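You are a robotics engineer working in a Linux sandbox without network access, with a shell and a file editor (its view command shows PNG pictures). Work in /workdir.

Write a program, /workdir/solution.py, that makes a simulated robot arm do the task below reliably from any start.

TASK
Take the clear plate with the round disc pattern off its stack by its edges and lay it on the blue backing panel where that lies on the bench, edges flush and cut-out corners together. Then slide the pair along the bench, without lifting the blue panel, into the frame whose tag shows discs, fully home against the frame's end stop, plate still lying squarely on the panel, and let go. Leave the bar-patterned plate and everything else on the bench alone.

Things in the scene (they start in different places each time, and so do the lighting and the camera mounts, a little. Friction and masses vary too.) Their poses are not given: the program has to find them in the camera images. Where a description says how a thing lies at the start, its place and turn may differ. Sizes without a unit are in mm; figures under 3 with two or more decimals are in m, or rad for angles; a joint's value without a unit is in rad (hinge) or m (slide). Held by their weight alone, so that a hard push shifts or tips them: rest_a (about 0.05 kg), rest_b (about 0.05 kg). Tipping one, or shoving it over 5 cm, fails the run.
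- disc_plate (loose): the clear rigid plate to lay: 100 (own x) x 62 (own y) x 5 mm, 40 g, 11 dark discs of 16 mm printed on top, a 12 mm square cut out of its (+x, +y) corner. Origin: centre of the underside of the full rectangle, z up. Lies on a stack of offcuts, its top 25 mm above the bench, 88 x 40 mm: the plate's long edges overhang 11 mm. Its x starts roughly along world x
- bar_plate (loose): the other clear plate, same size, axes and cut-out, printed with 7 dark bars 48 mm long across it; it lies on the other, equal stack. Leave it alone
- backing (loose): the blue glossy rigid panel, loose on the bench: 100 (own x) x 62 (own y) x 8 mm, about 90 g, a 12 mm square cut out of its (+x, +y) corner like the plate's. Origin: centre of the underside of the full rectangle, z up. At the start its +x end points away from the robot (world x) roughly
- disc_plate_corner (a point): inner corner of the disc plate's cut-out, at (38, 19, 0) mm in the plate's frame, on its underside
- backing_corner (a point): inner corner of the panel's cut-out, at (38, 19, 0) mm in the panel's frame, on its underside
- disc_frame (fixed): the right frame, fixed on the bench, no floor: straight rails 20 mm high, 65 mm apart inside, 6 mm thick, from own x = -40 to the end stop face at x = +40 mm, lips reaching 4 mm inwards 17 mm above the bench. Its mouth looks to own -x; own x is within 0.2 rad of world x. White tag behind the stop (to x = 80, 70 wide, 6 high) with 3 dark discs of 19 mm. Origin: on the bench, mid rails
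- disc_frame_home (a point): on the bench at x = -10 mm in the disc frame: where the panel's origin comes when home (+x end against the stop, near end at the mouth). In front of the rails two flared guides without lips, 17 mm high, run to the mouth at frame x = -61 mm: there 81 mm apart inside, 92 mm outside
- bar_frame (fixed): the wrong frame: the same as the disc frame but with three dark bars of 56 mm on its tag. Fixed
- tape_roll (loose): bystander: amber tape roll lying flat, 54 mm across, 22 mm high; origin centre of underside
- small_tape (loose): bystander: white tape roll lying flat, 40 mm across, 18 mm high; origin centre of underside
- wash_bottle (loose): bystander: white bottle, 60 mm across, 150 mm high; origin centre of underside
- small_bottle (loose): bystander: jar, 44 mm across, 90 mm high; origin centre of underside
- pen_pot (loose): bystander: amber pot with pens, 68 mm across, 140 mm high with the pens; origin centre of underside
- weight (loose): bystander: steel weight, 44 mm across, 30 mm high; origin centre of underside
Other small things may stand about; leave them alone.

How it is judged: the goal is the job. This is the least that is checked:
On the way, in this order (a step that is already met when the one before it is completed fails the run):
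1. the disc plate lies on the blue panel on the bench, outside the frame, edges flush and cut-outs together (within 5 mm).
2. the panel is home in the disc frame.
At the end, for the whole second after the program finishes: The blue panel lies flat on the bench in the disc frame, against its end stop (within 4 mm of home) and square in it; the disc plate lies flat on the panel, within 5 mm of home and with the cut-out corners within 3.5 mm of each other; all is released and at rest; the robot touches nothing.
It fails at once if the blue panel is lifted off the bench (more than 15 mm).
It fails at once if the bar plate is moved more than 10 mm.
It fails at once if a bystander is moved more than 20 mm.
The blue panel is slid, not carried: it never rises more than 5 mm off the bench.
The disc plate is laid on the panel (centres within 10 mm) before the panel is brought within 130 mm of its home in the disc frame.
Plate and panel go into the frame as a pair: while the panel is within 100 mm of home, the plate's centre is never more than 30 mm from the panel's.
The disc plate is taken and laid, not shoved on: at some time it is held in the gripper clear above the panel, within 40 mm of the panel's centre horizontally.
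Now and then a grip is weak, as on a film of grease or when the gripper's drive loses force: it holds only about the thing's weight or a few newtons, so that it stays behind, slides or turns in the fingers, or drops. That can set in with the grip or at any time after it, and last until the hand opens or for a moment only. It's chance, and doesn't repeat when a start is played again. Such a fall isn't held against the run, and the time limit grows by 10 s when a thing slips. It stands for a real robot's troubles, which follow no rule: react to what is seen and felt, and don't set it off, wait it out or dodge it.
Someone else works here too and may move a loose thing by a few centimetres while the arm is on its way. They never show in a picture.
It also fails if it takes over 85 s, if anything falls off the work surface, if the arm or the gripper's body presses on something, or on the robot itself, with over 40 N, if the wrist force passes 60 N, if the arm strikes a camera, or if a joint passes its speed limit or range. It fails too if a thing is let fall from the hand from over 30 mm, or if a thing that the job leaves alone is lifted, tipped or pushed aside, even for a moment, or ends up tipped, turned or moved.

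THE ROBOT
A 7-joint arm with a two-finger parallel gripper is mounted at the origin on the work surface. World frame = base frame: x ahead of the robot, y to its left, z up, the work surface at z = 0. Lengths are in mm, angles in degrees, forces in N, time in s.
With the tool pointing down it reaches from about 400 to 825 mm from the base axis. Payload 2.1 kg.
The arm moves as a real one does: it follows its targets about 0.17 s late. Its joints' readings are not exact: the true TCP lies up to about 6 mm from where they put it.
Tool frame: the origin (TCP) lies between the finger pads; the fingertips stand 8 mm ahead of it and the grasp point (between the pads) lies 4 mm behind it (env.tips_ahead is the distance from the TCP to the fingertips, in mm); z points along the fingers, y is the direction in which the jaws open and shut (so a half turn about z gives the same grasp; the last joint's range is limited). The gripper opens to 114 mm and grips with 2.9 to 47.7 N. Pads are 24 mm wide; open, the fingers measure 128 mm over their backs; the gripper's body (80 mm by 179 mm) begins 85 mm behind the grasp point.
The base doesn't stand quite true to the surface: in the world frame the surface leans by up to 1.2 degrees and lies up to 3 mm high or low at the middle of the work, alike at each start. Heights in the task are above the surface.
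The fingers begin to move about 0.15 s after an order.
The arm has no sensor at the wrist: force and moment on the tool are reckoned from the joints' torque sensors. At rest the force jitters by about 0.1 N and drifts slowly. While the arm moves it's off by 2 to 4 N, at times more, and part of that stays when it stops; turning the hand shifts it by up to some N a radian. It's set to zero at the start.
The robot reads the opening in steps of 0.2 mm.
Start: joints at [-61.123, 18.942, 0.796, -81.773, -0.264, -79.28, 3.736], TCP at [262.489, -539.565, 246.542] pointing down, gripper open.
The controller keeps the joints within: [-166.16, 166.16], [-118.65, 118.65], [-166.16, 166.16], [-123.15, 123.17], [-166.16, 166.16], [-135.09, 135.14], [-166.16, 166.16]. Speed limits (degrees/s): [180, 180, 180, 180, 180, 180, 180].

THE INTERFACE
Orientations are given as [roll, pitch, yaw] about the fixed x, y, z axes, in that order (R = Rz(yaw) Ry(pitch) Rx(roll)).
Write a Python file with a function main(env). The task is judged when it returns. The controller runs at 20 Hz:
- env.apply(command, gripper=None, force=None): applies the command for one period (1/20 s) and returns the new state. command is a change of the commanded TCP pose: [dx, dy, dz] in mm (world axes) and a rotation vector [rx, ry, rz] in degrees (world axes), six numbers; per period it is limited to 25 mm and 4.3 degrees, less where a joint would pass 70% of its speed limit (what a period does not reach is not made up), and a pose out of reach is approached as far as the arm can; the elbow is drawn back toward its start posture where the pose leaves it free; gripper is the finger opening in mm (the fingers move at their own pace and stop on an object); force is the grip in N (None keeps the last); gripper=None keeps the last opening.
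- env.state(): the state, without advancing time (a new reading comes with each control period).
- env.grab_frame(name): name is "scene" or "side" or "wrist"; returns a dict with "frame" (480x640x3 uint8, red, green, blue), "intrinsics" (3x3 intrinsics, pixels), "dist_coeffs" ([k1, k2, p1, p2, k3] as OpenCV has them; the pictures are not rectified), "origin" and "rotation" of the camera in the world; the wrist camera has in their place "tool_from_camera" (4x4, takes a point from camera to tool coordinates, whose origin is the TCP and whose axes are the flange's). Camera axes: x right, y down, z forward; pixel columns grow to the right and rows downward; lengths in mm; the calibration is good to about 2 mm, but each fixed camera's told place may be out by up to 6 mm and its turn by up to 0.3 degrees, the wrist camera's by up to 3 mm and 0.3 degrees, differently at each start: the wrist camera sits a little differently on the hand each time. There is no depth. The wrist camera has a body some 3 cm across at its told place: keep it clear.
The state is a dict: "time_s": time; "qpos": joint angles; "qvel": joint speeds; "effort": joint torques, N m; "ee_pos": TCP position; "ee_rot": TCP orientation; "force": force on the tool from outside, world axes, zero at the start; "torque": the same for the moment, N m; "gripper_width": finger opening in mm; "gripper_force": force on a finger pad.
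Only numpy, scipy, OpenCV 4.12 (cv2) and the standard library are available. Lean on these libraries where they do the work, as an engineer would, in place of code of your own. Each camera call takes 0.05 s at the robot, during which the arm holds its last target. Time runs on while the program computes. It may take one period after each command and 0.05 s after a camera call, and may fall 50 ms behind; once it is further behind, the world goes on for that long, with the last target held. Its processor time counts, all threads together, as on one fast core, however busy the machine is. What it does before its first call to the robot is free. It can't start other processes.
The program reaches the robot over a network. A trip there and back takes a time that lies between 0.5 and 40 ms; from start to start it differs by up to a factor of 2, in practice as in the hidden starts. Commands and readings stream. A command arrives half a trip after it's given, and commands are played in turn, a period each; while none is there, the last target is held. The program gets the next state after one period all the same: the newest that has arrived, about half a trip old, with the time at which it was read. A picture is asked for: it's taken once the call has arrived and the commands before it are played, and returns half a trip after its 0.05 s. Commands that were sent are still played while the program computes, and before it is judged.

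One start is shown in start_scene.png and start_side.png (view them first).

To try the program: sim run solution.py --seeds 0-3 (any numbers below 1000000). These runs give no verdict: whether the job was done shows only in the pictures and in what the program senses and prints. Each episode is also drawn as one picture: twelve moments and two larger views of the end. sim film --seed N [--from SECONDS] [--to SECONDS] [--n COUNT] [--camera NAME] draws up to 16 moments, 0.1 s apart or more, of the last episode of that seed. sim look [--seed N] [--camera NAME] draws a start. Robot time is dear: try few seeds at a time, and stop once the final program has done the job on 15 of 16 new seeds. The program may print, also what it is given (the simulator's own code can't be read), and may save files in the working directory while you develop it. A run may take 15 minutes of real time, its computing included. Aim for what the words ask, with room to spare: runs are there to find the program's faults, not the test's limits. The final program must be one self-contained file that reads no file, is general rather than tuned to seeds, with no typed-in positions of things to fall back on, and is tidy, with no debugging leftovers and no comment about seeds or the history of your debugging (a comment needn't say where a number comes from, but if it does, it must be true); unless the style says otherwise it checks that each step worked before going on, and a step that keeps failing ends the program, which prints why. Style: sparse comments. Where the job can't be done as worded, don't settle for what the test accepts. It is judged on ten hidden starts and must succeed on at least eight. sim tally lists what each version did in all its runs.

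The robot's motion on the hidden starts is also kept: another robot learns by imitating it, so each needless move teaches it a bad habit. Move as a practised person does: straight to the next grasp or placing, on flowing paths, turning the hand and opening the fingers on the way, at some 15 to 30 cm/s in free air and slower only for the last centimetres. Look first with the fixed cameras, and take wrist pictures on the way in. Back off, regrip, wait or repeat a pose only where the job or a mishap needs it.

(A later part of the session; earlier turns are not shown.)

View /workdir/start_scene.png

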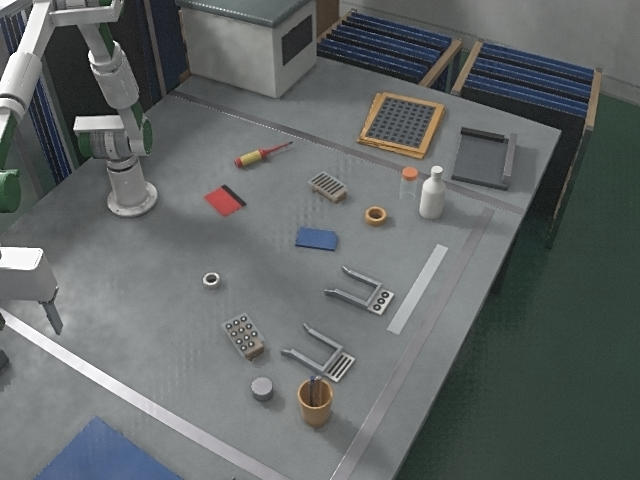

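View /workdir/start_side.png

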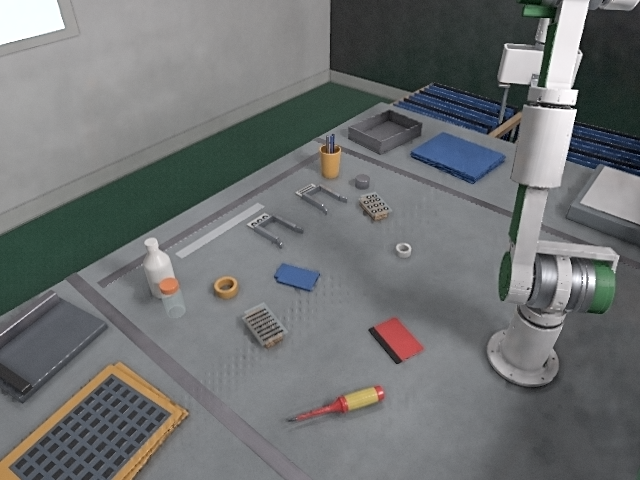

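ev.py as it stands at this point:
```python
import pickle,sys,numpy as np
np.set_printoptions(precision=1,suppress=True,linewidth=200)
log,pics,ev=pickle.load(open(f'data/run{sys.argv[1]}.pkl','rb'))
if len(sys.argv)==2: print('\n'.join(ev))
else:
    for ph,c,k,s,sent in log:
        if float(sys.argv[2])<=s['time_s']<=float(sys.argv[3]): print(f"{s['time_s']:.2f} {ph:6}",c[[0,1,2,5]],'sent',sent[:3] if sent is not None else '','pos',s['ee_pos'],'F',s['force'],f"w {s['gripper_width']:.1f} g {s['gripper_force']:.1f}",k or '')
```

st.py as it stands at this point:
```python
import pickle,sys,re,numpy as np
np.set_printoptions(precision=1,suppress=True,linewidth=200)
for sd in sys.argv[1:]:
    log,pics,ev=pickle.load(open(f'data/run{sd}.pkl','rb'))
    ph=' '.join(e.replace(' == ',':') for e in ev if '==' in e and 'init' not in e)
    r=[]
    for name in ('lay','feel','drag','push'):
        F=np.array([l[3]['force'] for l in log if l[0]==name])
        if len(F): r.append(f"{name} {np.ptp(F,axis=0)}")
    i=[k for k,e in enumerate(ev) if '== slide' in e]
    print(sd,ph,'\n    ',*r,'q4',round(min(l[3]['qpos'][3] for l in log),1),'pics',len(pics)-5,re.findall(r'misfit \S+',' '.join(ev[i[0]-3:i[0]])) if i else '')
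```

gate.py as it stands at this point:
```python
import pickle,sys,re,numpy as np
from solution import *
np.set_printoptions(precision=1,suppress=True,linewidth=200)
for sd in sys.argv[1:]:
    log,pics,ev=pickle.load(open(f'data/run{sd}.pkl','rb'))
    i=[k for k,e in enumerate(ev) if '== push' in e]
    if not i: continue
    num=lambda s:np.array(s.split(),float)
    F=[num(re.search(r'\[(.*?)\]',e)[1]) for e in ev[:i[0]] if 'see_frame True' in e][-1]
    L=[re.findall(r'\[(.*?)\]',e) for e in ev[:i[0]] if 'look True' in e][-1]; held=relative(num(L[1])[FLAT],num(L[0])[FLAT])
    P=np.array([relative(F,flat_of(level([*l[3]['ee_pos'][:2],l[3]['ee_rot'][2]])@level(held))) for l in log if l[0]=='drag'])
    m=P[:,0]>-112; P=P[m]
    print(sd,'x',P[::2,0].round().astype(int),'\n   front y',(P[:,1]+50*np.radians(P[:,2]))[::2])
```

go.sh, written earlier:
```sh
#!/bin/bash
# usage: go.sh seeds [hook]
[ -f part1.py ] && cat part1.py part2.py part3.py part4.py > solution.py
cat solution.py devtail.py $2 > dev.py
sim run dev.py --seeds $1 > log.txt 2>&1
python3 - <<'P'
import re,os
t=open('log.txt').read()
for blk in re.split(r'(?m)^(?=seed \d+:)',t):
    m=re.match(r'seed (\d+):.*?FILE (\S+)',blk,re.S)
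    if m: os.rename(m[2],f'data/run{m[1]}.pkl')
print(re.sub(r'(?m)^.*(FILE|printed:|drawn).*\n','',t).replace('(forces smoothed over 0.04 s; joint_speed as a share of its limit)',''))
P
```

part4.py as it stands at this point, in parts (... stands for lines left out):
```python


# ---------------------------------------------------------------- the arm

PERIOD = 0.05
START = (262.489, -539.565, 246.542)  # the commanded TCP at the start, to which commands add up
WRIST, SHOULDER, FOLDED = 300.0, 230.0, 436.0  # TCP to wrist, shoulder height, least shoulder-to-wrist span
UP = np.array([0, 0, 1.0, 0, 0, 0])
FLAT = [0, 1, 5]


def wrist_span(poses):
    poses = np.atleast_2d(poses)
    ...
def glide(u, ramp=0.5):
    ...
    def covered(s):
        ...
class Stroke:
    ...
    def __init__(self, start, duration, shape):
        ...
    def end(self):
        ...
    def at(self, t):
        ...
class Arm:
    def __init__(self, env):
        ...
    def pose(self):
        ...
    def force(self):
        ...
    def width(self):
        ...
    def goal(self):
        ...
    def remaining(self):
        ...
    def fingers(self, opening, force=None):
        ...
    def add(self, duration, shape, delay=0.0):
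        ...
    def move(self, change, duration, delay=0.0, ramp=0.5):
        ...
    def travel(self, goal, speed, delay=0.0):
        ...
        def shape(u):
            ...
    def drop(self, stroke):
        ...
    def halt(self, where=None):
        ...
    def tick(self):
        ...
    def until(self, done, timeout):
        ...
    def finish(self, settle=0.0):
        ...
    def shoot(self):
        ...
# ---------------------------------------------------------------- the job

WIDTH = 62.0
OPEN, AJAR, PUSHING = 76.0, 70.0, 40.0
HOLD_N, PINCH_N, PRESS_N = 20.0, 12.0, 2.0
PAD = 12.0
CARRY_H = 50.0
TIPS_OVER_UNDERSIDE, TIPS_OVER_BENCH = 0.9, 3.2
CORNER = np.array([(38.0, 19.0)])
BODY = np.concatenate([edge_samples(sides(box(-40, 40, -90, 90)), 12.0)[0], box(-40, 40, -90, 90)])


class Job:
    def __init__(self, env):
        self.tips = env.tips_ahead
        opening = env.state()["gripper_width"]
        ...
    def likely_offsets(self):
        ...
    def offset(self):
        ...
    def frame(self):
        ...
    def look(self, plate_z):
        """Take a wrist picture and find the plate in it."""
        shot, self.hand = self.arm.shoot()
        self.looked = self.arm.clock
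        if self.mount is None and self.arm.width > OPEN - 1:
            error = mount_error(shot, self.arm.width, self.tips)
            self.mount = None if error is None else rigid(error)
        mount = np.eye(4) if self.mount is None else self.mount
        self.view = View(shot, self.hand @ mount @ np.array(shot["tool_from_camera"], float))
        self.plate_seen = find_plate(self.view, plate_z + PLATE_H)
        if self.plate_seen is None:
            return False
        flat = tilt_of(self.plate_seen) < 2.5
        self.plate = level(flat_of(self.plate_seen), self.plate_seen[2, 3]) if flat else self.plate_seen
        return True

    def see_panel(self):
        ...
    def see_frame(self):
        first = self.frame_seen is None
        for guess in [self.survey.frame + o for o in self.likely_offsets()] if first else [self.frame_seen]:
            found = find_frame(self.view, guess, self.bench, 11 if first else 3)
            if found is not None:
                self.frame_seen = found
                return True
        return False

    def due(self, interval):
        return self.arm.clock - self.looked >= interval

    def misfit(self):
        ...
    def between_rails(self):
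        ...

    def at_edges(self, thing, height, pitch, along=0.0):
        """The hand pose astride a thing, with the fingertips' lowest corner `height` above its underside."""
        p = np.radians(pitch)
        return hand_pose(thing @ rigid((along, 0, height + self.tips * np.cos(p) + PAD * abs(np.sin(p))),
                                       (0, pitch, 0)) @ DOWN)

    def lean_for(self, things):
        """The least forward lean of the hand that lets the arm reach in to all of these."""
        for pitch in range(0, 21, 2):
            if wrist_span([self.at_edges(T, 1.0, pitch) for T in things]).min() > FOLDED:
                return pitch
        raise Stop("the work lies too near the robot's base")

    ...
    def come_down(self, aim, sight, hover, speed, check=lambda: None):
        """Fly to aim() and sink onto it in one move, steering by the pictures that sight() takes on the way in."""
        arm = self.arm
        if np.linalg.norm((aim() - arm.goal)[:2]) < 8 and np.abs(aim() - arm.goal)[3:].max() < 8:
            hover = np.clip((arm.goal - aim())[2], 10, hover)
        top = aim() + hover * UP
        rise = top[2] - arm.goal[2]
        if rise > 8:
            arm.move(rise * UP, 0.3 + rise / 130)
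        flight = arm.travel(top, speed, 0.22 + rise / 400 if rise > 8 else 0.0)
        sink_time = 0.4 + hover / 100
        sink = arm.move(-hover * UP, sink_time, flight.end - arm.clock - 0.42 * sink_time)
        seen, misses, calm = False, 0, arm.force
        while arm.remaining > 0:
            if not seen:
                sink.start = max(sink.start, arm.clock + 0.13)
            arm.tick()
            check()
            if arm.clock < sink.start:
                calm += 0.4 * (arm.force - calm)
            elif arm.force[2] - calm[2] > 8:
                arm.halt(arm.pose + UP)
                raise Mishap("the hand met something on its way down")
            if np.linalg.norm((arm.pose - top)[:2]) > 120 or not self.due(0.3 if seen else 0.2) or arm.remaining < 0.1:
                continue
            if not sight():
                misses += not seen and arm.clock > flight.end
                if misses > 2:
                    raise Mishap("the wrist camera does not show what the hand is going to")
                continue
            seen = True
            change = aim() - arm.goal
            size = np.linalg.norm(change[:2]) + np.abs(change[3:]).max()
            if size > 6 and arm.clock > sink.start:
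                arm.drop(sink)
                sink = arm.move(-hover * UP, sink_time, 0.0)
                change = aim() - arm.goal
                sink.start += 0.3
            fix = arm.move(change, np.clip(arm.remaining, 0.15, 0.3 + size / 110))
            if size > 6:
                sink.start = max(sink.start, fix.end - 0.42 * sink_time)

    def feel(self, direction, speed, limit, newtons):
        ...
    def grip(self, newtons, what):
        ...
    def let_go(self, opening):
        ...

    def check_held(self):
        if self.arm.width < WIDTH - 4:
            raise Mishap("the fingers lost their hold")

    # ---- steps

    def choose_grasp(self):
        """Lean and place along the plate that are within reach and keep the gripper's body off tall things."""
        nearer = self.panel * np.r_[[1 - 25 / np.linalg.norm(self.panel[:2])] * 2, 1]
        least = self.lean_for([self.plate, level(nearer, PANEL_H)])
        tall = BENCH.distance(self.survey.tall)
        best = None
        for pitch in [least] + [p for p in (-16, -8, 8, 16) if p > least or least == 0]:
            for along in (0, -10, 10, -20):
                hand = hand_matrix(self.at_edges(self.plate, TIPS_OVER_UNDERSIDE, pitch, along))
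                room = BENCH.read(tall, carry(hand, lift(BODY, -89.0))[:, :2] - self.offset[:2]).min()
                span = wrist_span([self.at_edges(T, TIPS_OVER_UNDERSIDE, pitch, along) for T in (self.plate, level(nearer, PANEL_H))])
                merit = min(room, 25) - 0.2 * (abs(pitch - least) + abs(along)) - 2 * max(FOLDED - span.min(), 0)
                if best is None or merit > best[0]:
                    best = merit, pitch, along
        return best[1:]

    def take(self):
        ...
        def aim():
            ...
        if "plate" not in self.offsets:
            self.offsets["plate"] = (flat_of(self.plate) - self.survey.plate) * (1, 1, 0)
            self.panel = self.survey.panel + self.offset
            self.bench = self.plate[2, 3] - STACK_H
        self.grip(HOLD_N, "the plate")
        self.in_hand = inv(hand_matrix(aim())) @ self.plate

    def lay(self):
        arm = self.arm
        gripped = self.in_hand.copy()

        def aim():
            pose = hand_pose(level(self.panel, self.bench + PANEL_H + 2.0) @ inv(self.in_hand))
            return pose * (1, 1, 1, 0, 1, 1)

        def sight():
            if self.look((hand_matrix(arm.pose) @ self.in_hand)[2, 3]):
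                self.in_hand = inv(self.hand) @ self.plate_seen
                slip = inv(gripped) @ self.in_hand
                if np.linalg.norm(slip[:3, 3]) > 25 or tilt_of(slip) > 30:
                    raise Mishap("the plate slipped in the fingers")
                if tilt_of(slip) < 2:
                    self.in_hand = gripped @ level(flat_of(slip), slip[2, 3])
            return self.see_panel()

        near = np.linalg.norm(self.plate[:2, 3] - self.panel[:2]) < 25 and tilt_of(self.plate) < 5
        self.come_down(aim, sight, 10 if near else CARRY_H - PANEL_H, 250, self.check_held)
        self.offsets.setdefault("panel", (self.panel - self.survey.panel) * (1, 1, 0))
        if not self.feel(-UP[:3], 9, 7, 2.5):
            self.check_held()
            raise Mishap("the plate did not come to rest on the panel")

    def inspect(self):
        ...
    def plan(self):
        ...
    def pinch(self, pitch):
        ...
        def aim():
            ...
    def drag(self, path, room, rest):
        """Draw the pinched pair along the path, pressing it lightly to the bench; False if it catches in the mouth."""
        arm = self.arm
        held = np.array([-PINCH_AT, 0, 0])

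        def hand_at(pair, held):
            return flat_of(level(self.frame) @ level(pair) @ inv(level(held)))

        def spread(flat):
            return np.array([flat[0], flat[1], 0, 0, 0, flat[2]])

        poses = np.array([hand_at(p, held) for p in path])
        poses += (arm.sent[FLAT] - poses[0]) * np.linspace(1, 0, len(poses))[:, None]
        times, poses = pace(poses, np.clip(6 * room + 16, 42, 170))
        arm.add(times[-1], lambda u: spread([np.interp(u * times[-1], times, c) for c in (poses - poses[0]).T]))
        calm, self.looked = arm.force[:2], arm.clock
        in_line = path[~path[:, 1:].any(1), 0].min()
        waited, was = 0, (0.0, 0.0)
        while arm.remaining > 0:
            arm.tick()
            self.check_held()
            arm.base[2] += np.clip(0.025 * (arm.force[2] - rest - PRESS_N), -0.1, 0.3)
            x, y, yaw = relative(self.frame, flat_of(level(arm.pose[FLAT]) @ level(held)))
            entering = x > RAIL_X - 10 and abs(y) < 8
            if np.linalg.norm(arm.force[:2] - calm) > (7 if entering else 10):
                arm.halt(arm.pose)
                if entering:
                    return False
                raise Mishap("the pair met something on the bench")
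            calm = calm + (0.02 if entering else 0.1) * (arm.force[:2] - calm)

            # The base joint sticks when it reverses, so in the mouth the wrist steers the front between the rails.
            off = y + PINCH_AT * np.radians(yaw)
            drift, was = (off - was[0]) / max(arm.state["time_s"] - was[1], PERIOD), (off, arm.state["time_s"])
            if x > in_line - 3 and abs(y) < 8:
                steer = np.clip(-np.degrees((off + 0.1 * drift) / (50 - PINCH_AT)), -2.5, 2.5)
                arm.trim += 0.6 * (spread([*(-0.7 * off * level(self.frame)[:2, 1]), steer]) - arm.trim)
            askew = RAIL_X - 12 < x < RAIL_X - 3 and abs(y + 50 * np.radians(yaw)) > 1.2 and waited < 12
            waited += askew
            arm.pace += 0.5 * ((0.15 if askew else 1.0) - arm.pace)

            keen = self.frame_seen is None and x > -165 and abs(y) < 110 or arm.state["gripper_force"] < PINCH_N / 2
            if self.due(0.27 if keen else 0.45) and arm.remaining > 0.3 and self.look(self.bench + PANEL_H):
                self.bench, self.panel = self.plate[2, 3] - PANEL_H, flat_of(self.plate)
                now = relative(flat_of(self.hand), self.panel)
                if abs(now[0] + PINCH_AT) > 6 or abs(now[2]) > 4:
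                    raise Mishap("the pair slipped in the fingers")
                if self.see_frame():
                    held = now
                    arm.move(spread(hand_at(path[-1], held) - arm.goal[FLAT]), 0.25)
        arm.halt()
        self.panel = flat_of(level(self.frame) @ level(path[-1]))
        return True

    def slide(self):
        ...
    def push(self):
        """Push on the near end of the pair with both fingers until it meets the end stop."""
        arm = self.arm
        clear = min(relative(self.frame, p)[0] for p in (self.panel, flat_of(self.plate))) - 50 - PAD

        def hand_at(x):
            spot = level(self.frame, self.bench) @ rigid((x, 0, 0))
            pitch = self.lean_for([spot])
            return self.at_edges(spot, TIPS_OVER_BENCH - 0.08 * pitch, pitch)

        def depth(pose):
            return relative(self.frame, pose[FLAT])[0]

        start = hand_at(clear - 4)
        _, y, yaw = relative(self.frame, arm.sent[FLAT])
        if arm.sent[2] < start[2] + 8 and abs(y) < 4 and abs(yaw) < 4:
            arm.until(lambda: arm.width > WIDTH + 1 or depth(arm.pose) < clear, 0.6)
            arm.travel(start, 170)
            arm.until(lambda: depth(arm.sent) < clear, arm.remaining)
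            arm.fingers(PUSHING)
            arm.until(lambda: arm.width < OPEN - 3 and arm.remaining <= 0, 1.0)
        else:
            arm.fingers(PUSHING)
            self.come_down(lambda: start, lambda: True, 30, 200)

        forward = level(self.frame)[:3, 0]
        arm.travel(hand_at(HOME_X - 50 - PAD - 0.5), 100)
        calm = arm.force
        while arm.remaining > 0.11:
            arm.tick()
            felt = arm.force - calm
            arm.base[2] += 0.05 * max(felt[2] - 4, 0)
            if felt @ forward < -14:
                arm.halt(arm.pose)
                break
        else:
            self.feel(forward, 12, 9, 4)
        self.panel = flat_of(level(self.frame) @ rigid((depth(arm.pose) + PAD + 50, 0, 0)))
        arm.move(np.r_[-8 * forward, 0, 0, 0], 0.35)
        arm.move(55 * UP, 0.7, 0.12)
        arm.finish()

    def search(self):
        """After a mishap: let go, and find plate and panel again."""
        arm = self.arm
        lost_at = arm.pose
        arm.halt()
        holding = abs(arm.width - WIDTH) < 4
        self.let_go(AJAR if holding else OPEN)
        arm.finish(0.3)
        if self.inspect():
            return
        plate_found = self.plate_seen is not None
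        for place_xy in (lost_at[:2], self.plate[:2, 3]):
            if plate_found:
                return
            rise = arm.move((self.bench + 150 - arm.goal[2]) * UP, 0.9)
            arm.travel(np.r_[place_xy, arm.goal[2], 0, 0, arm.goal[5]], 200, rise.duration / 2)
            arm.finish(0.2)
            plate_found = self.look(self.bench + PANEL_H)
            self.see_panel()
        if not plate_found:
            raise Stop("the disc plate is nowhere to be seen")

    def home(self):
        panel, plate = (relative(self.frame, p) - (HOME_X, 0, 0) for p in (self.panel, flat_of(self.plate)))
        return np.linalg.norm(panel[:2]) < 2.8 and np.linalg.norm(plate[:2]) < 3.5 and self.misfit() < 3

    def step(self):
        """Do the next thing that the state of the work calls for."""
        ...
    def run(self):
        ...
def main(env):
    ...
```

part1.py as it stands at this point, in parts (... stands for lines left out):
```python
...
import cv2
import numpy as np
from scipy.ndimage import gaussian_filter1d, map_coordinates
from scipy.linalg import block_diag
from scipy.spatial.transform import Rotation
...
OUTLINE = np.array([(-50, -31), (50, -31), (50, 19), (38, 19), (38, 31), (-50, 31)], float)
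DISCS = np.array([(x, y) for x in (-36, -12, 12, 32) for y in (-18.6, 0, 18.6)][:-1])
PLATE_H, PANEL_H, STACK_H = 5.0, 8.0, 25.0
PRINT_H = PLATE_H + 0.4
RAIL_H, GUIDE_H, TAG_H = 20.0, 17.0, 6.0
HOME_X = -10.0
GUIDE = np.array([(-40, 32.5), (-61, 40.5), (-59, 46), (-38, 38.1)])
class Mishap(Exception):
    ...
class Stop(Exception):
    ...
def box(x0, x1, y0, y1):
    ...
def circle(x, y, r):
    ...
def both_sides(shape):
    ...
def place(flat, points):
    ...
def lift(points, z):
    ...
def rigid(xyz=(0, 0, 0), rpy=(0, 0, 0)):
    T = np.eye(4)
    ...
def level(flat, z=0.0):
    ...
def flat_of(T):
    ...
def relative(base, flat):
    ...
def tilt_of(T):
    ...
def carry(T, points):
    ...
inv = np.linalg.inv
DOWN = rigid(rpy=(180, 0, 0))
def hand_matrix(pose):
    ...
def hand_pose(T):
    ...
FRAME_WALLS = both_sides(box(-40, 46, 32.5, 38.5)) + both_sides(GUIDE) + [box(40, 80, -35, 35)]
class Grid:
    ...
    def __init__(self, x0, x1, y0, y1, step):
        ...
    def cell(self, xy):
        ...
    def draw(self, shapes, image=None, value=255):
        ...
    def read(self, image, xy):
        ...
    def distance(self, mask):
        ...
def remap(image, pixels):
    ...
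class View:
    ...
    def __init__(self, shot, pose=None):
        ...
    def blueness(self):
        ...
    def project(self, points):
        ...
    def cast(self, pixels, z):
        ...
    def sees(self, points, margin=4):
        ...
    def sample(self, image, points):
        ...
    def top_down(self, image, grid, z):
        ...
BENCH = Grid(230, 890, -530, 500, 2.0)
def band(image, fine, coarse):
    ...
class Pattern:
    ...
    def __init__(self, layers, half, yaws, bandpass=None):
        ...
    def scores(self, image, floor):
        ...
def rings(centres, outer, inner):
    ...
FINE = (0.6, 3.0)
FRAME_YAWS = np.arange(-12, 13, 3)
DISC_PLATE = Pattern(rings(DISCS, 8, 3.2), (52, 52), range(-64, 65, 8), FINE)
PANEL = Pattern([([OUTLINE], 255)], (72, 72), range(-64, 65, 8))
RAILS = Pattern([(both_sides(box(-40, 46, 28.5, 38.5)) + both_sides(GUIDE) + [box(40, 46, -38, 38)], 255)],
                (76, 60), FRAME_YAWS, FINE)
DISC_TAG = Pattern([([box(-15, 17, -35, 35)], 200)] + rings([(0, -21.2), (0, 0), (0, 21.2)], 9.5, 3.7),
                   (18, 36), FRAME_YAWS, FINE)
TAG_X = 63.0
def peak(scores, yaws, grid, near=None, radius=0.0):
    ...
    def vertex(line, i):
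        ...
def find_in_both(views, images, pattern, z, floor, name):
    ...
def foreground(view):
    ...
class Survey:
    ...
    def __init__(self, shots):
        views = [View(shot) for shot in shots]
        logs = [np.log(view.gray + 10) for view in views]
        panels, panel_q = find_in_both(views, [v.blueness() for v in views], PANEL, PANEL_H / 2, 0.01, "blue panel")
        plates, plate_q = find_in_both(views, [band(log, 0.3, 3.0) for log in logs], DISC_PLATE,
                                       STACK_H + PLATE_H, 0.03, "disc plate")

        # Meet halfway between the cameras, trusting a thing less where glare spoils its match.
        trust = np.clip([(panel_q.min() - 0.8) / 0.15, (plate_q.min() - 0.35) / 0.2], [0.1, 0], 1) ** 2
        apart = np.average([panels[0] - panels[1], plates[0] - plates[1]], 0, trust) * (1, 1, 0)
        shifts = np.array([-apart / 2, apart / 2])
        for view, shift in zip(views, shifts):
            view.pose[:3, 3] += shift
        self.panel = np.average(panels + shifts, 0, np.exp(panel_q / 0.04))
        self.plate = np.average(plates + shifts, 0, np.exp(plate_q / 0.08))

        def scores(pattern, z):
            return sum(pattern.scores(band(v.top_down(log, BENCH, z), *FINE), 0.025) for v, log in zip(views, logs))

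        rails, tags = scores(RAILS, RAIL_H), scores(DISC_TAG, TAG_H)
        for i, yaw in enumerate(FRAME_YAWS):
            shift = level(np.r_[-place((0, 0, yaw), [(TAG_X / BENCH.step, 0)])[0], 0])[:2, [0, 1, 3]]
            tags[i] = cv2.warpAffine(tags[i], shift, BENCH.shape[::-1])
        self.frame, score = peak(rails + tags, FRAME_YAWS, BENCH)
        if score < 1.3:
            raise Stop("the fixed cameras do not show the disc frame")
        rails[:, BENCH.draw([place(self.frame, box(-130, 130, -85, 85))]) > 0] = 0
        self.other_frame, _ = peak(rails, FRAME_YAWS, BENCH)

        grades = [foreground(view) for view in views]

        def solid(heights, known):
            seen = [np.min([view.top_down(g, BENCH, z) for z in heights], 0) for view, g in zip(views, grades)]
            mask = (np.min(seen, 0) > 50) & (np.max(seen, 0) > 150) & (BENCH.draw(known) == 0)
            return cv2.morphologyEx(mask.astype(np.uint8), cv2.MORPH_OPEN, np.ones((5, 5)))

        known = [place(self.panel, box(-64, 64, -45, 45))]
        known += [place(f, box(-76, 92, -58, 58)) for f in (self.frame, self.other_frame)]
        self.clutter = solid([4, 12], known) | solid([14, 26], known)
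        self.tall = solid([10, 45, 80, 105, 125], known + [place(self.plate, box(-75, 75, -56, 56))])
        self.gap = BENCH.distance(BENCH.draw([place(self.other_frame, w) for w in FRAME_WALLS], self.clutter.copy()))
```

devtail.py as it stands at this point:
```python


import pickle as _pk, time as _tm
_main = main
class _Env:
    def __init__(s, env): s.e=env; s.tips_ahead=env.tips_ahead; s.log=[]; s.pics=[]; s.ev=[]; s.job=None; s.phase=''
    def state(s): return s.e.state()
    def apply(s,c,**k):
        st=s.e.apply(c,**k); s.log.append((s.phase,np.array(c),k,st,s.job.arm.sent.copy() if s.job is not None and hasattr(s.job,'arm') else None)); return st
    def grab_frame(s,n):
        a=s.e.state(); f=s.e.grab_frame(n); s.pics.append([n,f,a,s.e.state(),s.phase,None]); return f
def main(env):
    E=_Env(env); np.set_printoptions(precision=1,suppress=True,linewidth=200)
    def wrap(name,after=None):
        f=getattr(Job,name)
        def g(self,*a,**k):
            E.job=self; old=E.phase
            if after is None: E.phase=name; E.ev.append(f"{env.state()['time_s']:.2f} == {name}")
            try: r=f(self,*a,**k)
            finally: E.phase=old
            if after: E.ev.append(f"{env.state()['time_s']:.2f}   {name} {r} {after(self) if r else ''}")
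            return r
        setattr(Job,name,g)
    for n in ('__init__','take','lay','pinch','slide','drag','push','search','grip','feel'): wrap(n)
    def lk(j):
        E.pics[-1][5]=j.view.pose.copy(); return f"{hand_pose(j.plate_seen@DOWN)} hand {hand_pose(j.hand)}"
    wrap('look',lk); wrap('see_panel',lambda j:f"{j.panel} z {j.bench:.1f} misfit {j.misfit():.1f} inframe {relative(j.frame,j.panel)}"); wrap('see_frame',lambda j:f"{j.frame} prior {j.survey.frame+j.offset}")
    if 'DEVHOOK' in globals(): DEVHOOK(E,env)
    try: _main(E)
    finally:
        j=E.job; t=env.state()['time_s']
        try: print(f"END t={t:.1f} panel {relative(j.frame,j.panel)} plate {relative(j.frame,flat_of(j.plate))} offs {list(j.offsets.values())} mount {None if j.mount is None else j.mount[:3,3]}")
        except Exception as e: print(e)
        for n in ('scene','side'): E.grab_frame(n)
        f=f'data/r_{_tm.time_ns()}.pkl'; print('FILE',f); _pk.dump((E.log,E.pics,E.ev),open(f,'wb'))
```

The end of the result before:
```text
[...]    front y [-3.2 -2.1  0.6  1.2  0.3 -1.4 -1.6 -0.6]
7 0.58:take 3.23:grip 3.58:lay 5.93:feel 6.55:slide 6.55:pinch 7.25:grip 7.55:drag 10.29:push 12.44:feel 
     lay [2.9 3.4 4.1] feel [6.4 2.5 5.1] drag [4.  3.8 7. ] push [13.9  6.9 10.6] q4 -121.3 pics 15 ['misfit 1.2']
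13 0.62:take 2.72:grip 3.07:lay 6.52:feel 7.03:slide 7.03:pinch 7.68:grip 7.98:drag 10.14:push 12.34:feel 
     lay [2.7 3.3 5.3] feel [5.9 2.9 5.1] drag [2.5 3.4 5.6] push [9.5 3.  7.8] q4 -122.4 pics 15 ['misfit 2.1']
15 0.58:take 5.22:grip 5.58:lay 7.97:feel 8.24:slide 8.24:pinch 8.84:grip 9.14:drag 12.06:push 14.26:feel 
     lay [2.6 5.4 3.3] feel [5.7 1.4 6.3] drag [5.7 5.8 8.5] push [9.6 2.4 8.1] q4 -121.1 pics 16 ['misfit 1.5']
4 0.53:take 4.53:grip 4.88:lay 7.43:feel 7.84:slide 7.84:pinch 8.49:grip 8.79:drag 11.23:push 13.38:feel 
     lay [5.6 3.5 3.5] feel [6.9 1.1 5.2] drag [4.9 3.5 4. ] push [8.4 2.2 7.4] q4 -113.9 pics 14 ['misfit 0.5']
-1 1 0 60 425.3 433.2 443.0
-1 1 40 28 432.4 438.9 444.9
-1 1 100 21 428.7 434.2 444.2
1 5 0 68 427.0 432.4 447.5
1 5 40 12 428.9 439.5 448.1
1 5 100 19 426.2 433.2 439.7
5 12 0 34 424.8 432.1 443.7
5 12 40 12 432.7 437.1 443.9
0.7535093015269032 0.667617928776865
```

```bash
cd /workdir; python3 - <<'E'
import pickle,numpy as np
np.set_printoptions(precision=1,suppress=True,linewidth=200)
for sd in (7,4,11,15):
    log=pickle.load(open(f'data/run{sd}.pkl','rb'))[0]
    V=np.array([l[3]['qvel'] for l in log]); i=np.abs(V).max(1).argmax()
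    print(sd,np.abs(V).max(0))
    for l in log[i-5:i+3]: print('  ',round(l[3]['time_s'],2),l[0],l[1],l[3]['qvel'])
E
python3 ev.py 7 9.9 12.6 | cut -c1-140; python3 ev.py 7 | grep -A12 "== drag"
```

```text
7 [27.9 14.6 12.1 24.9 24.  17.6 67.5]
   10.64 push [-3.4  0.7  0.1 -0.  -0.1 -0. ] [ 0.9 -0.1 -0.3 -0.8 -1.2  0.9  0.4]
   10.69 push [-4.6  1.   0.1 -0.  -0.2 -0. ] [ 2.1 -2.5 -1.4 -5.  -1.2  6.8  1.1]
   10.74 push [-5.6  1.2  0.2 -0.  -0.2 -0.1] [ 3.1 -4.7 -2.8 -8.5 -1.  11.6  0.2]
   10.79 push [-6.3  1.3  0.2 -0.  -0.2 -0.1] [  4.9  -6.2  -2.8 -10.8  -4.6  12.4   0. ]
   10.84 push [-6.6  1.4  0.2 -0.  -0.2 -0.1] [  6.7  -8.2  -3.5 -13.2  -7.6  -2.7  34.1]
   10.89 push [-6.6  1.4  0.2 -0.  -0.2 -0.1] [  6.8 -10.8  -5.5 -18.9  11.8   6.   67.5]
   10.94 push [-6.1  1.3  0.2 -0.  -0.2 -0.1] [  6.2 -11.6  -4.2 -23.1  12.6   4.6 -30.9]
   10.99 push [-5.3  1.1  0.2 -0.  -0.2 -0.1] [  7.1 -12.1  -5.2 -24.9  16.2   8.6 -47. ]
4 [26.8 23.4 11.9 29.4 20.9 18.7 72.8]
   6.33 lay [ -1.3 -12.4   0.    0.    0.    2.1] [-23.2  -4.6  -2.8  -6.9   2.    2.6 -69.5]
   6.38 lay [ -1.3 -12.4   0.    0.    0.    2.1] [-23.5  -4.1  -2.9  -6.1   2.    2.3 -69.8]
   6.5 lay [ -3.2 -23.8  -0.3   0.    0.    3.7] [-16.8  -2.3  -9.3  -3.7  -2.9   1.2 -42.7]
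   6.55 lay [ -2.9 -16.5  -0.6   0.    0.    2.3] [-22.3  -2.6   0.1  -3.8   2.7  -0.3 -49.9]
   6.6 lay [ -2.3 -10.3  -0.6   0.    0.    1.3] [-26.8  -2.4   6.7  -4.6   1.4   1.4 -70.1]
   6.65 lay [-1.8 -8.4 -0.6  0.   0.   1. ] [-23.6  -2.6   0.1  -4.4   3.3   5.9 -72.8]
   6.7 lay [-1.1 -6.  -0.9  0.   0.   0.8] [-23.4  -1.5  -5.1  -3.8   1.3   2.2 -57.3]
   6.82 lay [-0.8 -6.3 -4.5  0.  -0.   0.9] [-11.8  -0.1  -5.1  -1.7 -12.3  -6.9 -25.1]
11 [42.8 17.2 12.3 29.2 12.1 21.5 87.8]
   6.5 lay [ 3.5 -5.2  0.   0.  -0.   2.7] [-14.6   4.   -1.    4.8  -0.   -1.1 -70.1]
   6.55 lay [ 3.5 -5.2  0.   0.  -0.   2.7] [-14.6   4.   -0.7   5.4   0.1  -1.3 -70.3]
   6.66 lay [ 4.7 -7.8 -0.1  0.  -0.   4. ] [-14.7   3.2  -0.2   4.3  -1.   -1.  -46.4]
   6.71 lay [ 4.2 -8.1 -0.1  0.  -0.   4. ] [-12.8   3.   -0.9   4.    2.3  -2.5 -47.5]
   6.76 lay [ 3.8 -8.3 -0.2  0.   0.   4. ] [-12.    4.   -0.7   5.2   4.3  -3.2 -72.9]
   6.81 lay [ 2.9 -6.  -0.1  0.   0.   2.9] [-17.4   4.1   1.8   5.3   5.   -1.1 -87.8]
   6.86 lay [ 3.3 -5.6 -0.   0.   0.   2.8] [-20.4   4.1   0.1   5.1  -2.2   2.  -83.9]
   6.97 lay [ 5.2 -7.6  0.1  0.   0.   4. ] [-12.4   3.   -5.1   3.8   0.8  -1.6 -52.5]
15 [31.7 23.5 15.7 32.1 15.4 18.5 61.5]
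   6.83 lay [ -0.5 -12.5   0.    0.    0.    1.3] [-16.2  -8.5 -10.2 -12.   -0.1   1.7 -51.9]
   6.88 lay [ -0.5 -12.5   0.    0.    0.    1.3] [-16.6  -8.  -10.3 -11.5  -1.1   2.  -52. ]
   7.01 lay [ -1.6 -23.9  -0.3   0.    0.    2.3] [-10.9  -4.7 -15.7  -6.8  -3.4   0.8 -31.5]
   7.06 lay [ -2.  -18.5  -0.6   0.    0.    1.7] [-12.   -4.9  -5.9  -7.4  -4.4   4.2 -29.6]
   7.11 lay [ -1.7 -11.2  -0.6   0.    0.    0.9] [-11.6  -5.7  -4.3  -9.1  -4.9   0.9 -56.9]
   7.16 lay [-1.5 -9.2 -0.7  0.   0.   0.8] [-18.8  -6.7  -9.8 -10.7  -3.7   2.5 -61.5]
   7.21 lay [-0.9 -6.7 -1.   0.   0.   0.6] [-21.8  -5.8 -12.9 -10.2  -2.2   2.7 -47.6]
   7.33 lay [-0.6 -6.2 -5.   0.   0.   0.7] [ -9.3  -2.4  -7.7  -5.5  -5.1   4.4 -30. ]
9.93 drag   [ 2.1 -0.2  0.1  0.9] sent [615.9 156.7   6.5] pos [610.5 160.1   6.9] F [-2.8  1.7  5.5] w 62.0 g 14.5 
9.97 drag   [ 2.1 -0.   0.1  1. ] sent [618.  156.5   6.5] pos [612.7 159.4   6.9] F [-3.   2.9  5.1] w 62.0 g 14.6 
10.03 drag   [ 2.  -0.1  0.1  0.2] sent [620.1 156.5   6.6] pos [614.8 158.8   7. ] F [-2.9  2.7  5.5] w 62.0 g 14.4 
10.07 drag   [ 1.3 -0.1  0.1 -0.1] sent [622.1 156.4   6.7] pos [616.9 158.1   7. ] F [-3.6  2.   5.4] w 62.0 g 14.4 
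10.12 drag   [1.  0.  0.1 0.4] sent [623.4 156.4   6.7] pos [619.  157.5   7. ] F [-3.7  3.   5. ] w 62.0 g 14.4 
10.18 drag   [0.6 0.1 0.1 0.2] sent [624.4 156.4   6.8] pos [620.9 157.    7. ] F [-3.7  1.8  3.7] w 62.0 g 14.4 
10.22        [0. 0. 0. 0.] sent [625.  156.5   6.8] pos [622.4 156.5   7. ] F [-3.8  2.5  3.6] w 62.0 g 14.4 {'gripper': 76.0, 'force': None
10.34 push   [0. 0. 0. 0.] sent [625.  156.5   6.8] pos [624.6 155.7   7. ] F [-3.3  1.8  4.6] w 62.0 g 14.5 
10.39 push   [0. 0. 0. 0.] sent [625.  156.5   6.8] pos [625.  156.9   7.1] F [-4.3  4.3  5.2] w 64.9 g 2.7 
10.44 push   [-0.1  0.   0.  -0. ] sent [625.  156.5   6.8] pos [625.2 159.6   7.1] F [-3.4  4.   5.3] w 70.2 g 2.7 
10.49 push   [-0.5  0.1  0.  -0. ] sent [624.9 156.5   6.8] pos [625.6 161.3   7.3] F [-3.8  6.9  6.3] w 74.1 g 3.0 
10.54 push   [-1.2  0.3  0.  -0. ] sent [624.5 156.6   6.9] pos [625.6 161.9   7.3] F [-3.8  5.8  5.8] w 75.3 g 2.9 
10.59 push   [-2.3  0.5  0.1 -0. ] sent [623.2 156.9   6.9] pos [625.7 162.1   7.3] F [-3.5  6.2  6. ] w 75.7 g 3.1 
10.64 push   [-3.4  0.7  0.1 -0. ] sent [620.9 157.3   7. ] pos [625.6 162.2   7.3] F [-3.1  4.7  5.9] w 75.9 g 2.9 
10.69 push   [-4.6  1.   0.1 -0. ] sent [617.5 158.    7.1] pos [625.5 162.3   7.2] F [-2.5  4.   8.8] w 75.9 g 4.2 
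10.74 push   [-5.6  1.2  0.2 -0.1] sent [612.9 159.    7.2] pos [625.5 162.3   7.2] F [-2.2  3.   8.2] w 75.9 g 4.3 
10.79 push   [-6.3  1.3  0.2 -0.1] sent [607.3 160.2   7.4] pos [624.9 162.3   7.2] F [2.6 3.  5.2] w 75.9 g 2.2 
10.84 push   [-6.6  1.4  0.2 -0.1] sent [601.  161.5   7.6] pos [622.1 161.3   7.2] F [4.  3.7 1.4] w 75.9 g 0.0 
10.89 push   [-6.6  1.4  0.2 -0.1] sent [594.4 162.8   7.8] pos [615.9 161.    7.1] F [2.7 2.3 2.4] w 75.9 g 0.0 
10.94 push   [-6.1  1.3  0.2 -0.1] sent [587.8 164.2   8. ] pos [609.7 161.1   6.9] F [1.  1.5 1.7] w 75.9 g 0.0 
10.99 push   [-5.3  1.1  0.2 -0.1] sent [581.8 165.5   8.2] pos [603.2 161.6   6.8] F [-0.5  1.7  1.5] w 76.1 g 0.7 
11.04 push   [-4.2  0.9  0.1 -0. ] sent [576.5 166.6   8.3] pos [596.5 162.3   6.7] F [-2.4  1.3  2.1] w 76.1 g 1.3 
11.09 push   [-3.   0.6  0.1 -0. ] sent [572.3 167.4   8.5] pos [590.4 164.    6.6] F [-1.6  1.3  2.2] w 76.1 g 1.6 
11.14 push   [-1.9  0.4  0.1 -0. ] sent [569.3 168.1   8.6] pos [584.9 164.7   6.6] F [-1.   1.1  0.3] w 76.1 g 0.1 {'gripper': 40.0, 'force
11.19 push   [-0.9  0.2  0.  -0. ] sent [567.4 168.5   8.6] pos [579.7 166.    6.7] F [-0.4  0.7  1. ] w 76.1 g 0.0 
11.24 push   [-0.3  0.1  0.  -0. ] sent [566.5 168.6   8.7] pos [574.9 167.2   6.6] F [-0.   0.4  0.1] w 76.1 g 0.0 
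11.29 push   [-0.  0.  0. -0.] sent [566.2 168.7   8.7] pos [571.2 168.5   6.7] F [-1.   0.3  1.2] w 74.5 g 0.0 
11.34 push   [0. 0. 0. 0.] sent [566.2 168.7   8.7] pos [567.3 169.1   6.5] F [-0.6  0.3  0.1] w 69.6 g 0.0 
11.39 push   [ 0. -0.  0.  0.] sent [566.2 168.7   8.7] pos [564.6 169.6   6.6] F [-0.7  0.8 -1. ] w 63.4 g 0.0 
11.44 push   [ 0.2 -0.   0.   0. ] sent [566.2 168.7   8.7] pos [565.  169.6   7. ] F [-0.7  0.3 -0.5] w 56.9 g 0.0 
11.49 push   [ 0.6 -0.1  0.   0. ] sent [566.5 168.7   8.7] pos [565.8 169.6   7.4] F [-0.2  0.7 -0.3] w 50.4 g 0.0 
11.54 push   [ 1.1 -0.2  0.   0. ] sent [567.1 168.5   8.7] pos [566.5 169.6   7.7] F [-0.7  0.2 -0.7] w 44.1 g 0.0 
11.59 push   [ 1.8 -0.3  0.   0. ] sent [568.2 168.3   8.7] pos [567.4 169.5   7.8] F [-1.3 -0.1 -0.4] w 41.4 g 0.0 
11.64 push   [ 2.5 -0.5  0.   0. ] sent [570.  168.    8.7] pos [567.1 169.    7.8] F [-1.1  0.4  0.6] w 40.6 g 0.0 
11.69 push   [ 3.1 -0.6  0.   0. ] sent [572.4 167.5   8.7] pos [566.7 168.5   8.1] F [-1.7  1.  -0.4] w 40.2 g 0.0 
11.74 push   [ 3.8 -0.7  0.   0. ] sent [575.5 166.9   8.7] pos [566.5 167.9   9.1] F [-3.1  0.2  0.6] w 40.0 g 0.0 
11.79 push   [ 4.3 -0.8  0.   0. ] sent [579.3 166.1   8.7] pos [569.6 168.3   9.6] F [-2.5  1.5 -0.8] w 40.0 g 0.0 
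11.84 push   [ 4.7 -0.9  0.   0. ] sent [583.6 165.3   8.7] pos [573.3 167.9   9.9] F [-3.4  1.6 -0.4] w 40.0 g 0.0 
11.89 push   [ 4.9 -1.   0.   0. ] sent [588.3 164.4   8.7] pos [576.5 167.1   9.9] F [-4.7  2.2 -0.3] w 40.0 g 0.3 
11.94 push   [ 4.9 -1.   0.   0. ] sent [593.2 163.4   8.7] pos [581.1 166.    9.8] F [-3.7  1.6  0.1] w 40.0 g 0.2 
11.99 push   [ 4.9 -1.   0.   0. ] sent [598.1 162.5   8.7] pos [585.9 164.6   9.7] F [-2.3  2.4 -0.2] w 40.0 g 0.2 
12.04 push   [ 4.9 -1.   0.   0. ] sent [603.  161.5   8.7] pos [590.8 163.3   9.5] F [-2.7  2.2 -0. ] w 40.0 g 0.2 
12.09 push   [ 4.7 -0.9  0.   0. ] sent [607.9 160.5   8.7] pos [595.6 162.3   9.3] F [-3.2  1.4  0.7] w 40.0 g 0.2 
12.14 push   [ 4.3 -0.8  0.   0. ] sent [612.5 159.6   8.7] pos [600.5 161.4   9.1] F [-3.2  2.2  0. ] w 40.0 g 0.2 
12.19 push   [ 3.8 -0.7  0.   0. ] sent [616.9 158.8   8.7] pos [605.3 160.6   8.9] F [-2.6  1.1  0.5] w 40.0 g 0.2 
12.24 push   [ 3.2 -0.6  0.   0. ] sent [620.7 158.    8.7] pos [609.9 159.7   8.8] F [-2.3  2.4  0.4] w 40.0 g 0.2 
12.29 push   [ 2.5 -0.5  0.   0. ] sent [623.8 157.4   8.7] pos [614.2 158.9   8.7] F [-2.7  2.  -0. ] w 40.0 g 0.2 
12.34 push   [ 1.8 -0.3  0.   0. ] sent [626.3 156.9   8.7] pos [618.1 158.2   8.6] F [-3.9  2.4  0.4] w 40.0 g 0.2 
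12.39 push   [ 1.1 -0.2  0.   0. ] sent [628.1 156.6   8.7] pos [621.4 157.5   8.6] F [-4.4  2.2  0.4] w 40.0 g 0.2 
12.44 push   [ 0.6 -0.1  0.   0. ] sent [629.2 156.3   8.7] pos [624.1 156.9   8.6] F [-4.   2.1  0.3] w 40.0 g 0.2 
12.49 feel   [ 0.6 -0.1  0.   0. ] sent [629.8 156.2   8.7] pos [626.2 156.4   8.6] F [-3.5  2.1  0.4] w 40.0 g 0.2 
12.54 feel   [ 0.7 -0.1  0.   0. ] sent [630.5 156.1   8.7] pos [627.7 156.    8.5] F [-3.6  2.4  0. ] w 40.0 g 0.2 
12.59 feel   [ 0.6 -0.1  0.   0. ] sent [631.1 156.    8.7] pos [628.8 155.8   8.5] F [-3.8  2.8 -0.1] w 40.0 g 0.2 
7.55 == drag
8.07   look True [442.7  34.8   4.6   0.    0.5 -14.9] hand [433.9  37.    7.1  -0.1   2.2 -15. ]
8.07   see_frame False 
8.53   look True [493.8  85.6   4.8  -0.1   0.5 -12.4] hand [485.4  87.2   6.4  -0.    2.1 -12.5]
8.53   see_frame False 
8.84   look True [531.8 119.5   5.1  -0.1   0.5 -11.2] hand [523.6 120.9   6.4  -0.    2.  -11.4]
8.84   see_frame False 
9.16   look True [568.3 151.2   5.3  -0.    0.6 -10.2] hand [560.2 152.5   6.6  -0.    1.9 -10.3]
9.16   see_frame True [701.7 141.4 -11. ] prior [699.  142.6  -9.7]
9.62   look True [603.7 162.4   5.6  -0.1   0.5 -12.1] hand [595.7 163.9   6.8   0.1   1.9 -12.2]
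9.62   see_frame True [701.8 141.9 -10.9] prior [699.  142.6  -9.7]
10.29   look True [630.8 155.    5.7  -0.2   0.5 -11.1] hand [622.7 156.4   7.   -0.    2.  -11.3]
10.29   see_panel True [631.8 154.7 -11.1] z -2.5 misfit 1.1 inframe [-71.2  -0.6  -0.3]
```

```bash
cd /workdir; python3 - <<'E'
s=open('part4.py').read()
s=s.replace("230.0, 436.0","230.0, 447.0").replace("= 0.9, 3.2","= 0.9, 3.8").replace("12.0, 2.0\n","12.0, 1.5\n")
s=s.replace("top)[:2]) > 120","top)[:2]) > 100").replace("self.bench + PANEL_H + 2.0","self.bench + PANEL_H + 2.4")
s=s.replace("""            return False
        self.see_frame()
        return True
""","""            return False
        if self.misfit() < 4:
            self.bench = self.plate[2, 3] - PANEL_H  # the print gives the better height
        self.see_frame()
        return True
""")
s=s.replace("arm.force[2] - rest - PRESS_N)","arm.force[2] - rest - press)").replace("waited, was = 0, (0.0, 0.0)","press, waited, was = PRESS_N, 0, (0.0, 0.0)")
s=s.replace("""                if self.see_frame():
                    held = now""","""                if self.tip_corners(self.hand, WIDTH)[:, 2].min() < self.bench + 2.2:
                    press = 0.2
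                if self.see_frame():
                    held = now""")
s=s.replace("""    def lean_for(""","""    def tip_corners(self, hand, opening):
        return carry(hand, lift(np.vstack(both_sides(box(-PAD, PAD, opening / 2, opening / 2 + 7))), self.tips))

    def lean_for(""")
a=s.index("    def choose_grasp"); b=s.index("    def lay(self)")
s=s[:a]+'''    def plate_grasp(self, pitch, along):
        pose = self.at_edges(self.plate, TIPS_OVER_UNDERSIDE, pitch, along)
        lowest = self.tip_corners(hand_matrix(pose), OPEN)[:, 2].min()
        return pose + max(self.bench + 0.8 - lowest, 0) * UP

    def choose_grasp(self):
        """Lean and place along the plate that are within reach and keep the gripper off other things."""
        offset = self.offset
        nearer = level(self.panel * np.r_[[1 - 20 / np.linalg.norm(self.panel[:2])] * 2, 1], PANEL_H)
        least = self.lean_for([self.plate, nearer])
        fallen = self.plate[2, 3] < self.bench + STACK_H - 4 or tilt_of(self.plate) > 0
        low = [place(self.frame - offset, wall) for wall in FRAME_WALLS]
        if self.plate[2, 3] < self.bench + PANEL_H - 1:
            low.append(place(self.panel - offset, OUTLINE))
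        low = np.minimum(self.survey.gap, BENCH.distance(BENCH.draw(low))) if fallen else None

        def merit(grasp):
            pitch, along = grasp
            hand = hand_matrix(self.plate_grasp(pitch, along))
            span = wrist_span([self.at_edges(T, 1.0, pitch, along) for T in (self.plate, nearer)]).min()
            room = min(BENCH.read(self.survey.tall_gap, carry(hand, BODY)[:, :2] - offset[:2]).min(), 25)
            if fallen:
                room += 3 * min(BENCH.read(low, self.tip_corners(hand, OPEN)[:, :2] - offset[:2]).min(), 5)
            return room - 0.2 * (abs(pitch - least) + abs(along)) - 2 * max(FOLDED - span, 0)

        pitches = [least] + [p for p in (-16, -8, 8, 16) if p > least or least == 0]
        return max(((p, a) for p in pitches for a in (0, -12, 12, -24, 24)), key=merit)

    def take(self):
        arm = self.arm
        pitch, along = self.choose_grasp()

        def aim():
            return self.plate_grasp(max(pitch, self.lean_for([self.plate]) or pitch), along)

        arm.fingers(OPEN)
        self.come_down(aim, lambda: self.look(self.plate[2, 3]), 50, 290)
        if "plate" not in self.offsets:
            self.offsets["plate"] = (flat_of(self.plate) - self.survey.plate) * (1, 1, 0)
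            self.panel = self.survey.panel + self.offset
            self.bench = self.plate[2, 3] - STACK_H
        self.grip(HOLD_N, "the plate")
        self.in_hand = inv(hand_matrix(aim())) @ self.plate

'''+s[b:]
s=s.replace("or tilt_of(self.plate) > 0","or tilt_of(self.plate) > 1").replace("STACK_H - 4 or","STACK_H - 10 or")
s=s.replace("BODY = np.concatenate([edge_samples(sides(box(-40, 40, -90, 90)), 12.0)[0], box(-40, 40, -90, 90)])","BODY = lift(edge_samples(sides(box(-40, 40, -90, 90)), 12.0)[0], -89.0)  # the gripper body's lower rim")
s=s.replace("""            arm.until(lambda: arm.width > WIDTH + 1 or depth(arm.pose) < clear, 0.6)
""","""            arm.move((start[2] - arm.goal[2]) * UP, 0.2, 0.05)
            arm.until(lambda: arm.width > WIDTH + 1 or depth(arm.pose) < clear, 0.6)
""")
a=s.index("    def search(self)"); b=s.index("    def home(self)")
s=s[:a]+'''    def search(self):
        """After a mishap: set down what is held, let go, and find plate and panel again."""
        arm = self.arm
        arm.halt()
        holding = abs(arm.width - WIDTH) < 4 and arm.state["gripper_force"] > 1
        height = arm.pose[2] - self.tips - self.bench
        if holding and height > STACK_H + 4:
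            self.feel(-UP[:3], 25, height - 2, 3.5)
        self.let_go(OPEN)
        arm.finish(0.3)
        if self.inspect():
            return
        for spot in (arm.goal[:2], self.plate[:2, 3]):
            if self.plate_seen is not None:
                return
            rise = arm.move((self.bench + 150 - arm.goal[2]) * UP, 1.0)
            arm.travel(np.r_[spot, arm.goal[2], 0, 0, arm.goal[5]], 200, rise.duration / 2)
            arm.finish(0.2)
            self.inspect()
        if self.plate_seen is None:
            raise Stop("the disc plate is nowhere to be seen")

'''+s[b:]
open('part4.py','w').write(s)
s=open('part1.py').read()
s=s.replace("self.tall = solid([10, 45, 80, 105, 125], known + [place(self.plate, box(-75, 75, -56, 56))])","self.tall = solid([10, 45, 80, 105, 125], known + [place(self.plate, box(-75, 75, -56, 56))])\n        self.tall_gap = BENCH.distance(self.tall)")
open('part1.py','w').write(s)
s=open('devtail.py').read()
s=s.replace("wrap('look',lk);","wrap('choose_grasp',lambda j:''); wrap('look',lk);")
s=s.replace("        for n in ('scene','side'): E.grab_frame(n)","""        try:
            rm=[(BENCH.read(j.survey.tall_gap,carry(rigid(l[3]['ee_pos'],l[3]['ee_rot']),BODY)[:,:2]-j.offset[:2]).min().round(),l[0]) for l in E.log[::3] if l[3]['ee_pos'][2]<62]
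            print('tall room',*min(rm),[e[-10:] for e in E.ev if 'choose' in e])
        except Exception as e: print(e)
        for n in ('scene','side'): E.grab_frame(n)""")
open('devtail.py','w').write(s)
E
for s in 19 25 28 35 41 18; do ./go.sh $s; done; python3 st.py 19 25 28 35 41 18;  python3 gate.py 19 25 28 35 41 18
```

```text
seed 19: ran (8.5 s, 0.63 s of it while the program computed)
  peaks : {'wrist_N': 8.1, 'joint_speed': 0.17}
    stopped: there is no free way to slide the pair into the frame
    END t=7.1 panel [-96.8 351.2 -23.5] plate [-97.2 351.1 -23.6] offs [array([-1. , -7.1, -0. ]), array([ 1.8, -7.7, -0. ])] mount [-0.4  1.9 -0.5]
    tall room 192.0 lay ['sp (4, 0) ']
1 run

seed 25: ran (16.77 s, 0.38 s of it while the program computed)
  peaks : {'wrist_N': 7.92, 'joint_speed': 0.38}
    done: the pair is home in the disc frame
    END t=15.3 panel [-9.7  1.8  0.7] plate [-9.8  1.3 -0.1] offs [array([-1.1, -0.1,  0. ]), array([-2.9, -1.2, -0. ])] mount [ 0.4  2.2 -0.1]
    tall room 29.0 feel ['sp (0, 0) ']
1 run

seed 28: ran (16.21 s, 0.41 s of it while the program computed)
  peaks : {'wrist_N': 8.57, 'joint_speed': 0.33}
    done: the pair is home in the disc frame
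    END t=14.8 panel [-8.4 -0.5  0.3] plate [-8.5 -1.  -0.4] offs [array([ 2.7, -8.7, -0. ]), array([ 0.7, -9.2, -0. ])] mount [-2.2  1.3 -2. ]
    tall room 9.0 take [' (0, -24) ']
1 run

seed 35: ran (17.06 s, 0.78 s of it while the program computed)
  peaks : {'wrist_N': 9.13, 'joint_speed': 0.28}; upsets: ['backing was moved 22 mm at 5.8 s']
    done: the pair is home in the disc frame
    END t=15.6 panel [-8.7  1.   0.7] plate [-8.8  0.6 -0. ] offs [array([-1.1, -6.9,  0. ]), array([  3.2, -24.2,   0. ])] mount [ 0.6 -0.4 -1.7]
    tall room -2.0 lay ['sp (2, 0) ']
1 run

seed 41: ran (9.72 s, 0.46 s of it while the program computed)
  peaks : {'wrist_N': 6.52, 'joint_speed': 0.18}; upsets: ['backing was moved 15 mm at 2.0 s']
    stopped: there is no free way to slide the pair into the frame
    END t=8.3 panel [-93.  134.3 -51.8] plate [-93.4 133.8 -52.1] offs [array([-3. , -3.3, -0. ]), array([ -3.9, -14.1,  -0. ])] mount [-2.2  0.1  1.8]
    tall room 132.0 take ['sp (2, 0) ']
1 run

seed 18: ran (18.59 s, 0.32 s of it while the program computed)
  peaks : {'wrist_N': 8.52, 'joint_speed': 0.29}; upsets: ['backing was moved 35 mm at 7.2 s']
    3.7 s: the fingers lost their hold
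    done: the pair is home in the disc frame
    END t=17.1 panel [-10.2   0.5   0.3] plate [-10.4   0.1  -0.4] offs [array([ -4.7, -10.6,   0. ]), array([27. ,  7.7, -0. ])] mount [ 0.6 -0.4  2.1]
    tall room 85.0 grip ['sp (0, 0) ', 'sp (0, 0) ']
1 run

19 0.62:take 3.29:grip 3.64:lay 6.34:feel 6.86:slide 
     lay [3.3 4.1 4.8] feel [1.6 0.7 7.7] q4 -119.9 pics 8 ['misfit 0.6']
25 0.57:take 5.08:grip 5.43:lay 7.83:feel 8.29:slide 8.29:pinch 8.89:grip 9.19:drag 11.73:push 13.93:feel 
     lay [3.  4.6 3.7] feel [7.2 1.9 5. ] drag [5.3 3.2 9.1] push [9.1 3.3 6.5] q4 -120.3 pics 15 ['misfit 0.5']
28 0.59:take 4.89:grip 5.24:lay 7.53:feel 8.19:slide 8.19:pinch 8.99:grip 9.29:drag 11.11:push 13.26:feel 
     lay [2.9 2.7 4.4] feel [5.8 2.2 5.2] drag [3.8 2.  7.2] push [8.5 1.9 7.8] q4 -117.5 pics 12 ['misfit 0.8']
35 0.97:take 3.85:grip 4.20:lay 7.61:feel 8.18:slide 8.18:pinch 8.88:grip 9.18:drag 11.89:push 14.04:feel 
     lay [3.1 3.4 3.6] feel [7.  1.7 6.4] drag [3.7 4.4 3.4] push [9.8 3.3 9.3] q4 -119.0 pics 15 ['misfit 0.7']
41 0.55:take 4.61:grip 4.96:lay 7.56:feel 8.18:slide 
     lay [2.8 3.3 3.8] feel [0.6 0.8 4.6] q4 -116.3 pics 7 ['misfit 0.8']
18 0.51:take 2.97:grip 3.32:lay 3.72:search 4.18:take 5.12:grip 5.47:lay 8.89:feel 9.56:slide 9.56:pinch 10.21:grip 10.51:drag 13.53:push 15.68:feel 
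     lay [3.7 4.4 4.1] feel [5.2 0.9 5.6] drag [3.5 5.4 8.3] push [8.2 3.3 8.4] q4 -114.9 pics 19 ['misfit 0.3']
25 x [-112 -100  -95  -91  -86  -83  -80  -78] 
   front y [ 1.   0.5 -2.3 -2.3 -0.1  1.4  2.   1.1]
28 x [-109  -99  -95  -90  -86  -82  -79  -75] 
   front y [ 1.4 -0.8 -1.5 -2.1 -1.  -0.2  0.4  0.7]
35 x [ -98  -98  -98 -106 -110 -107 -100  -94  -89  -84  -80  -76] 
   front y [84.4 84.5 85.6 88.  88.8 -1.8 -0.3  0.9  0.8 -0.  -0.8 -0.4]
18 x [ -86  -86  -87  -90  -94 -104 -109 -110 -104  -97  -93  -86  -82  -77  -73] 
   front y [114.8 114.7 113.9 112.8 108.7  95.4  87.7  -2.   -2.1  -0.7  -0.6  -0.1   0.2   0.7   0.7]
```

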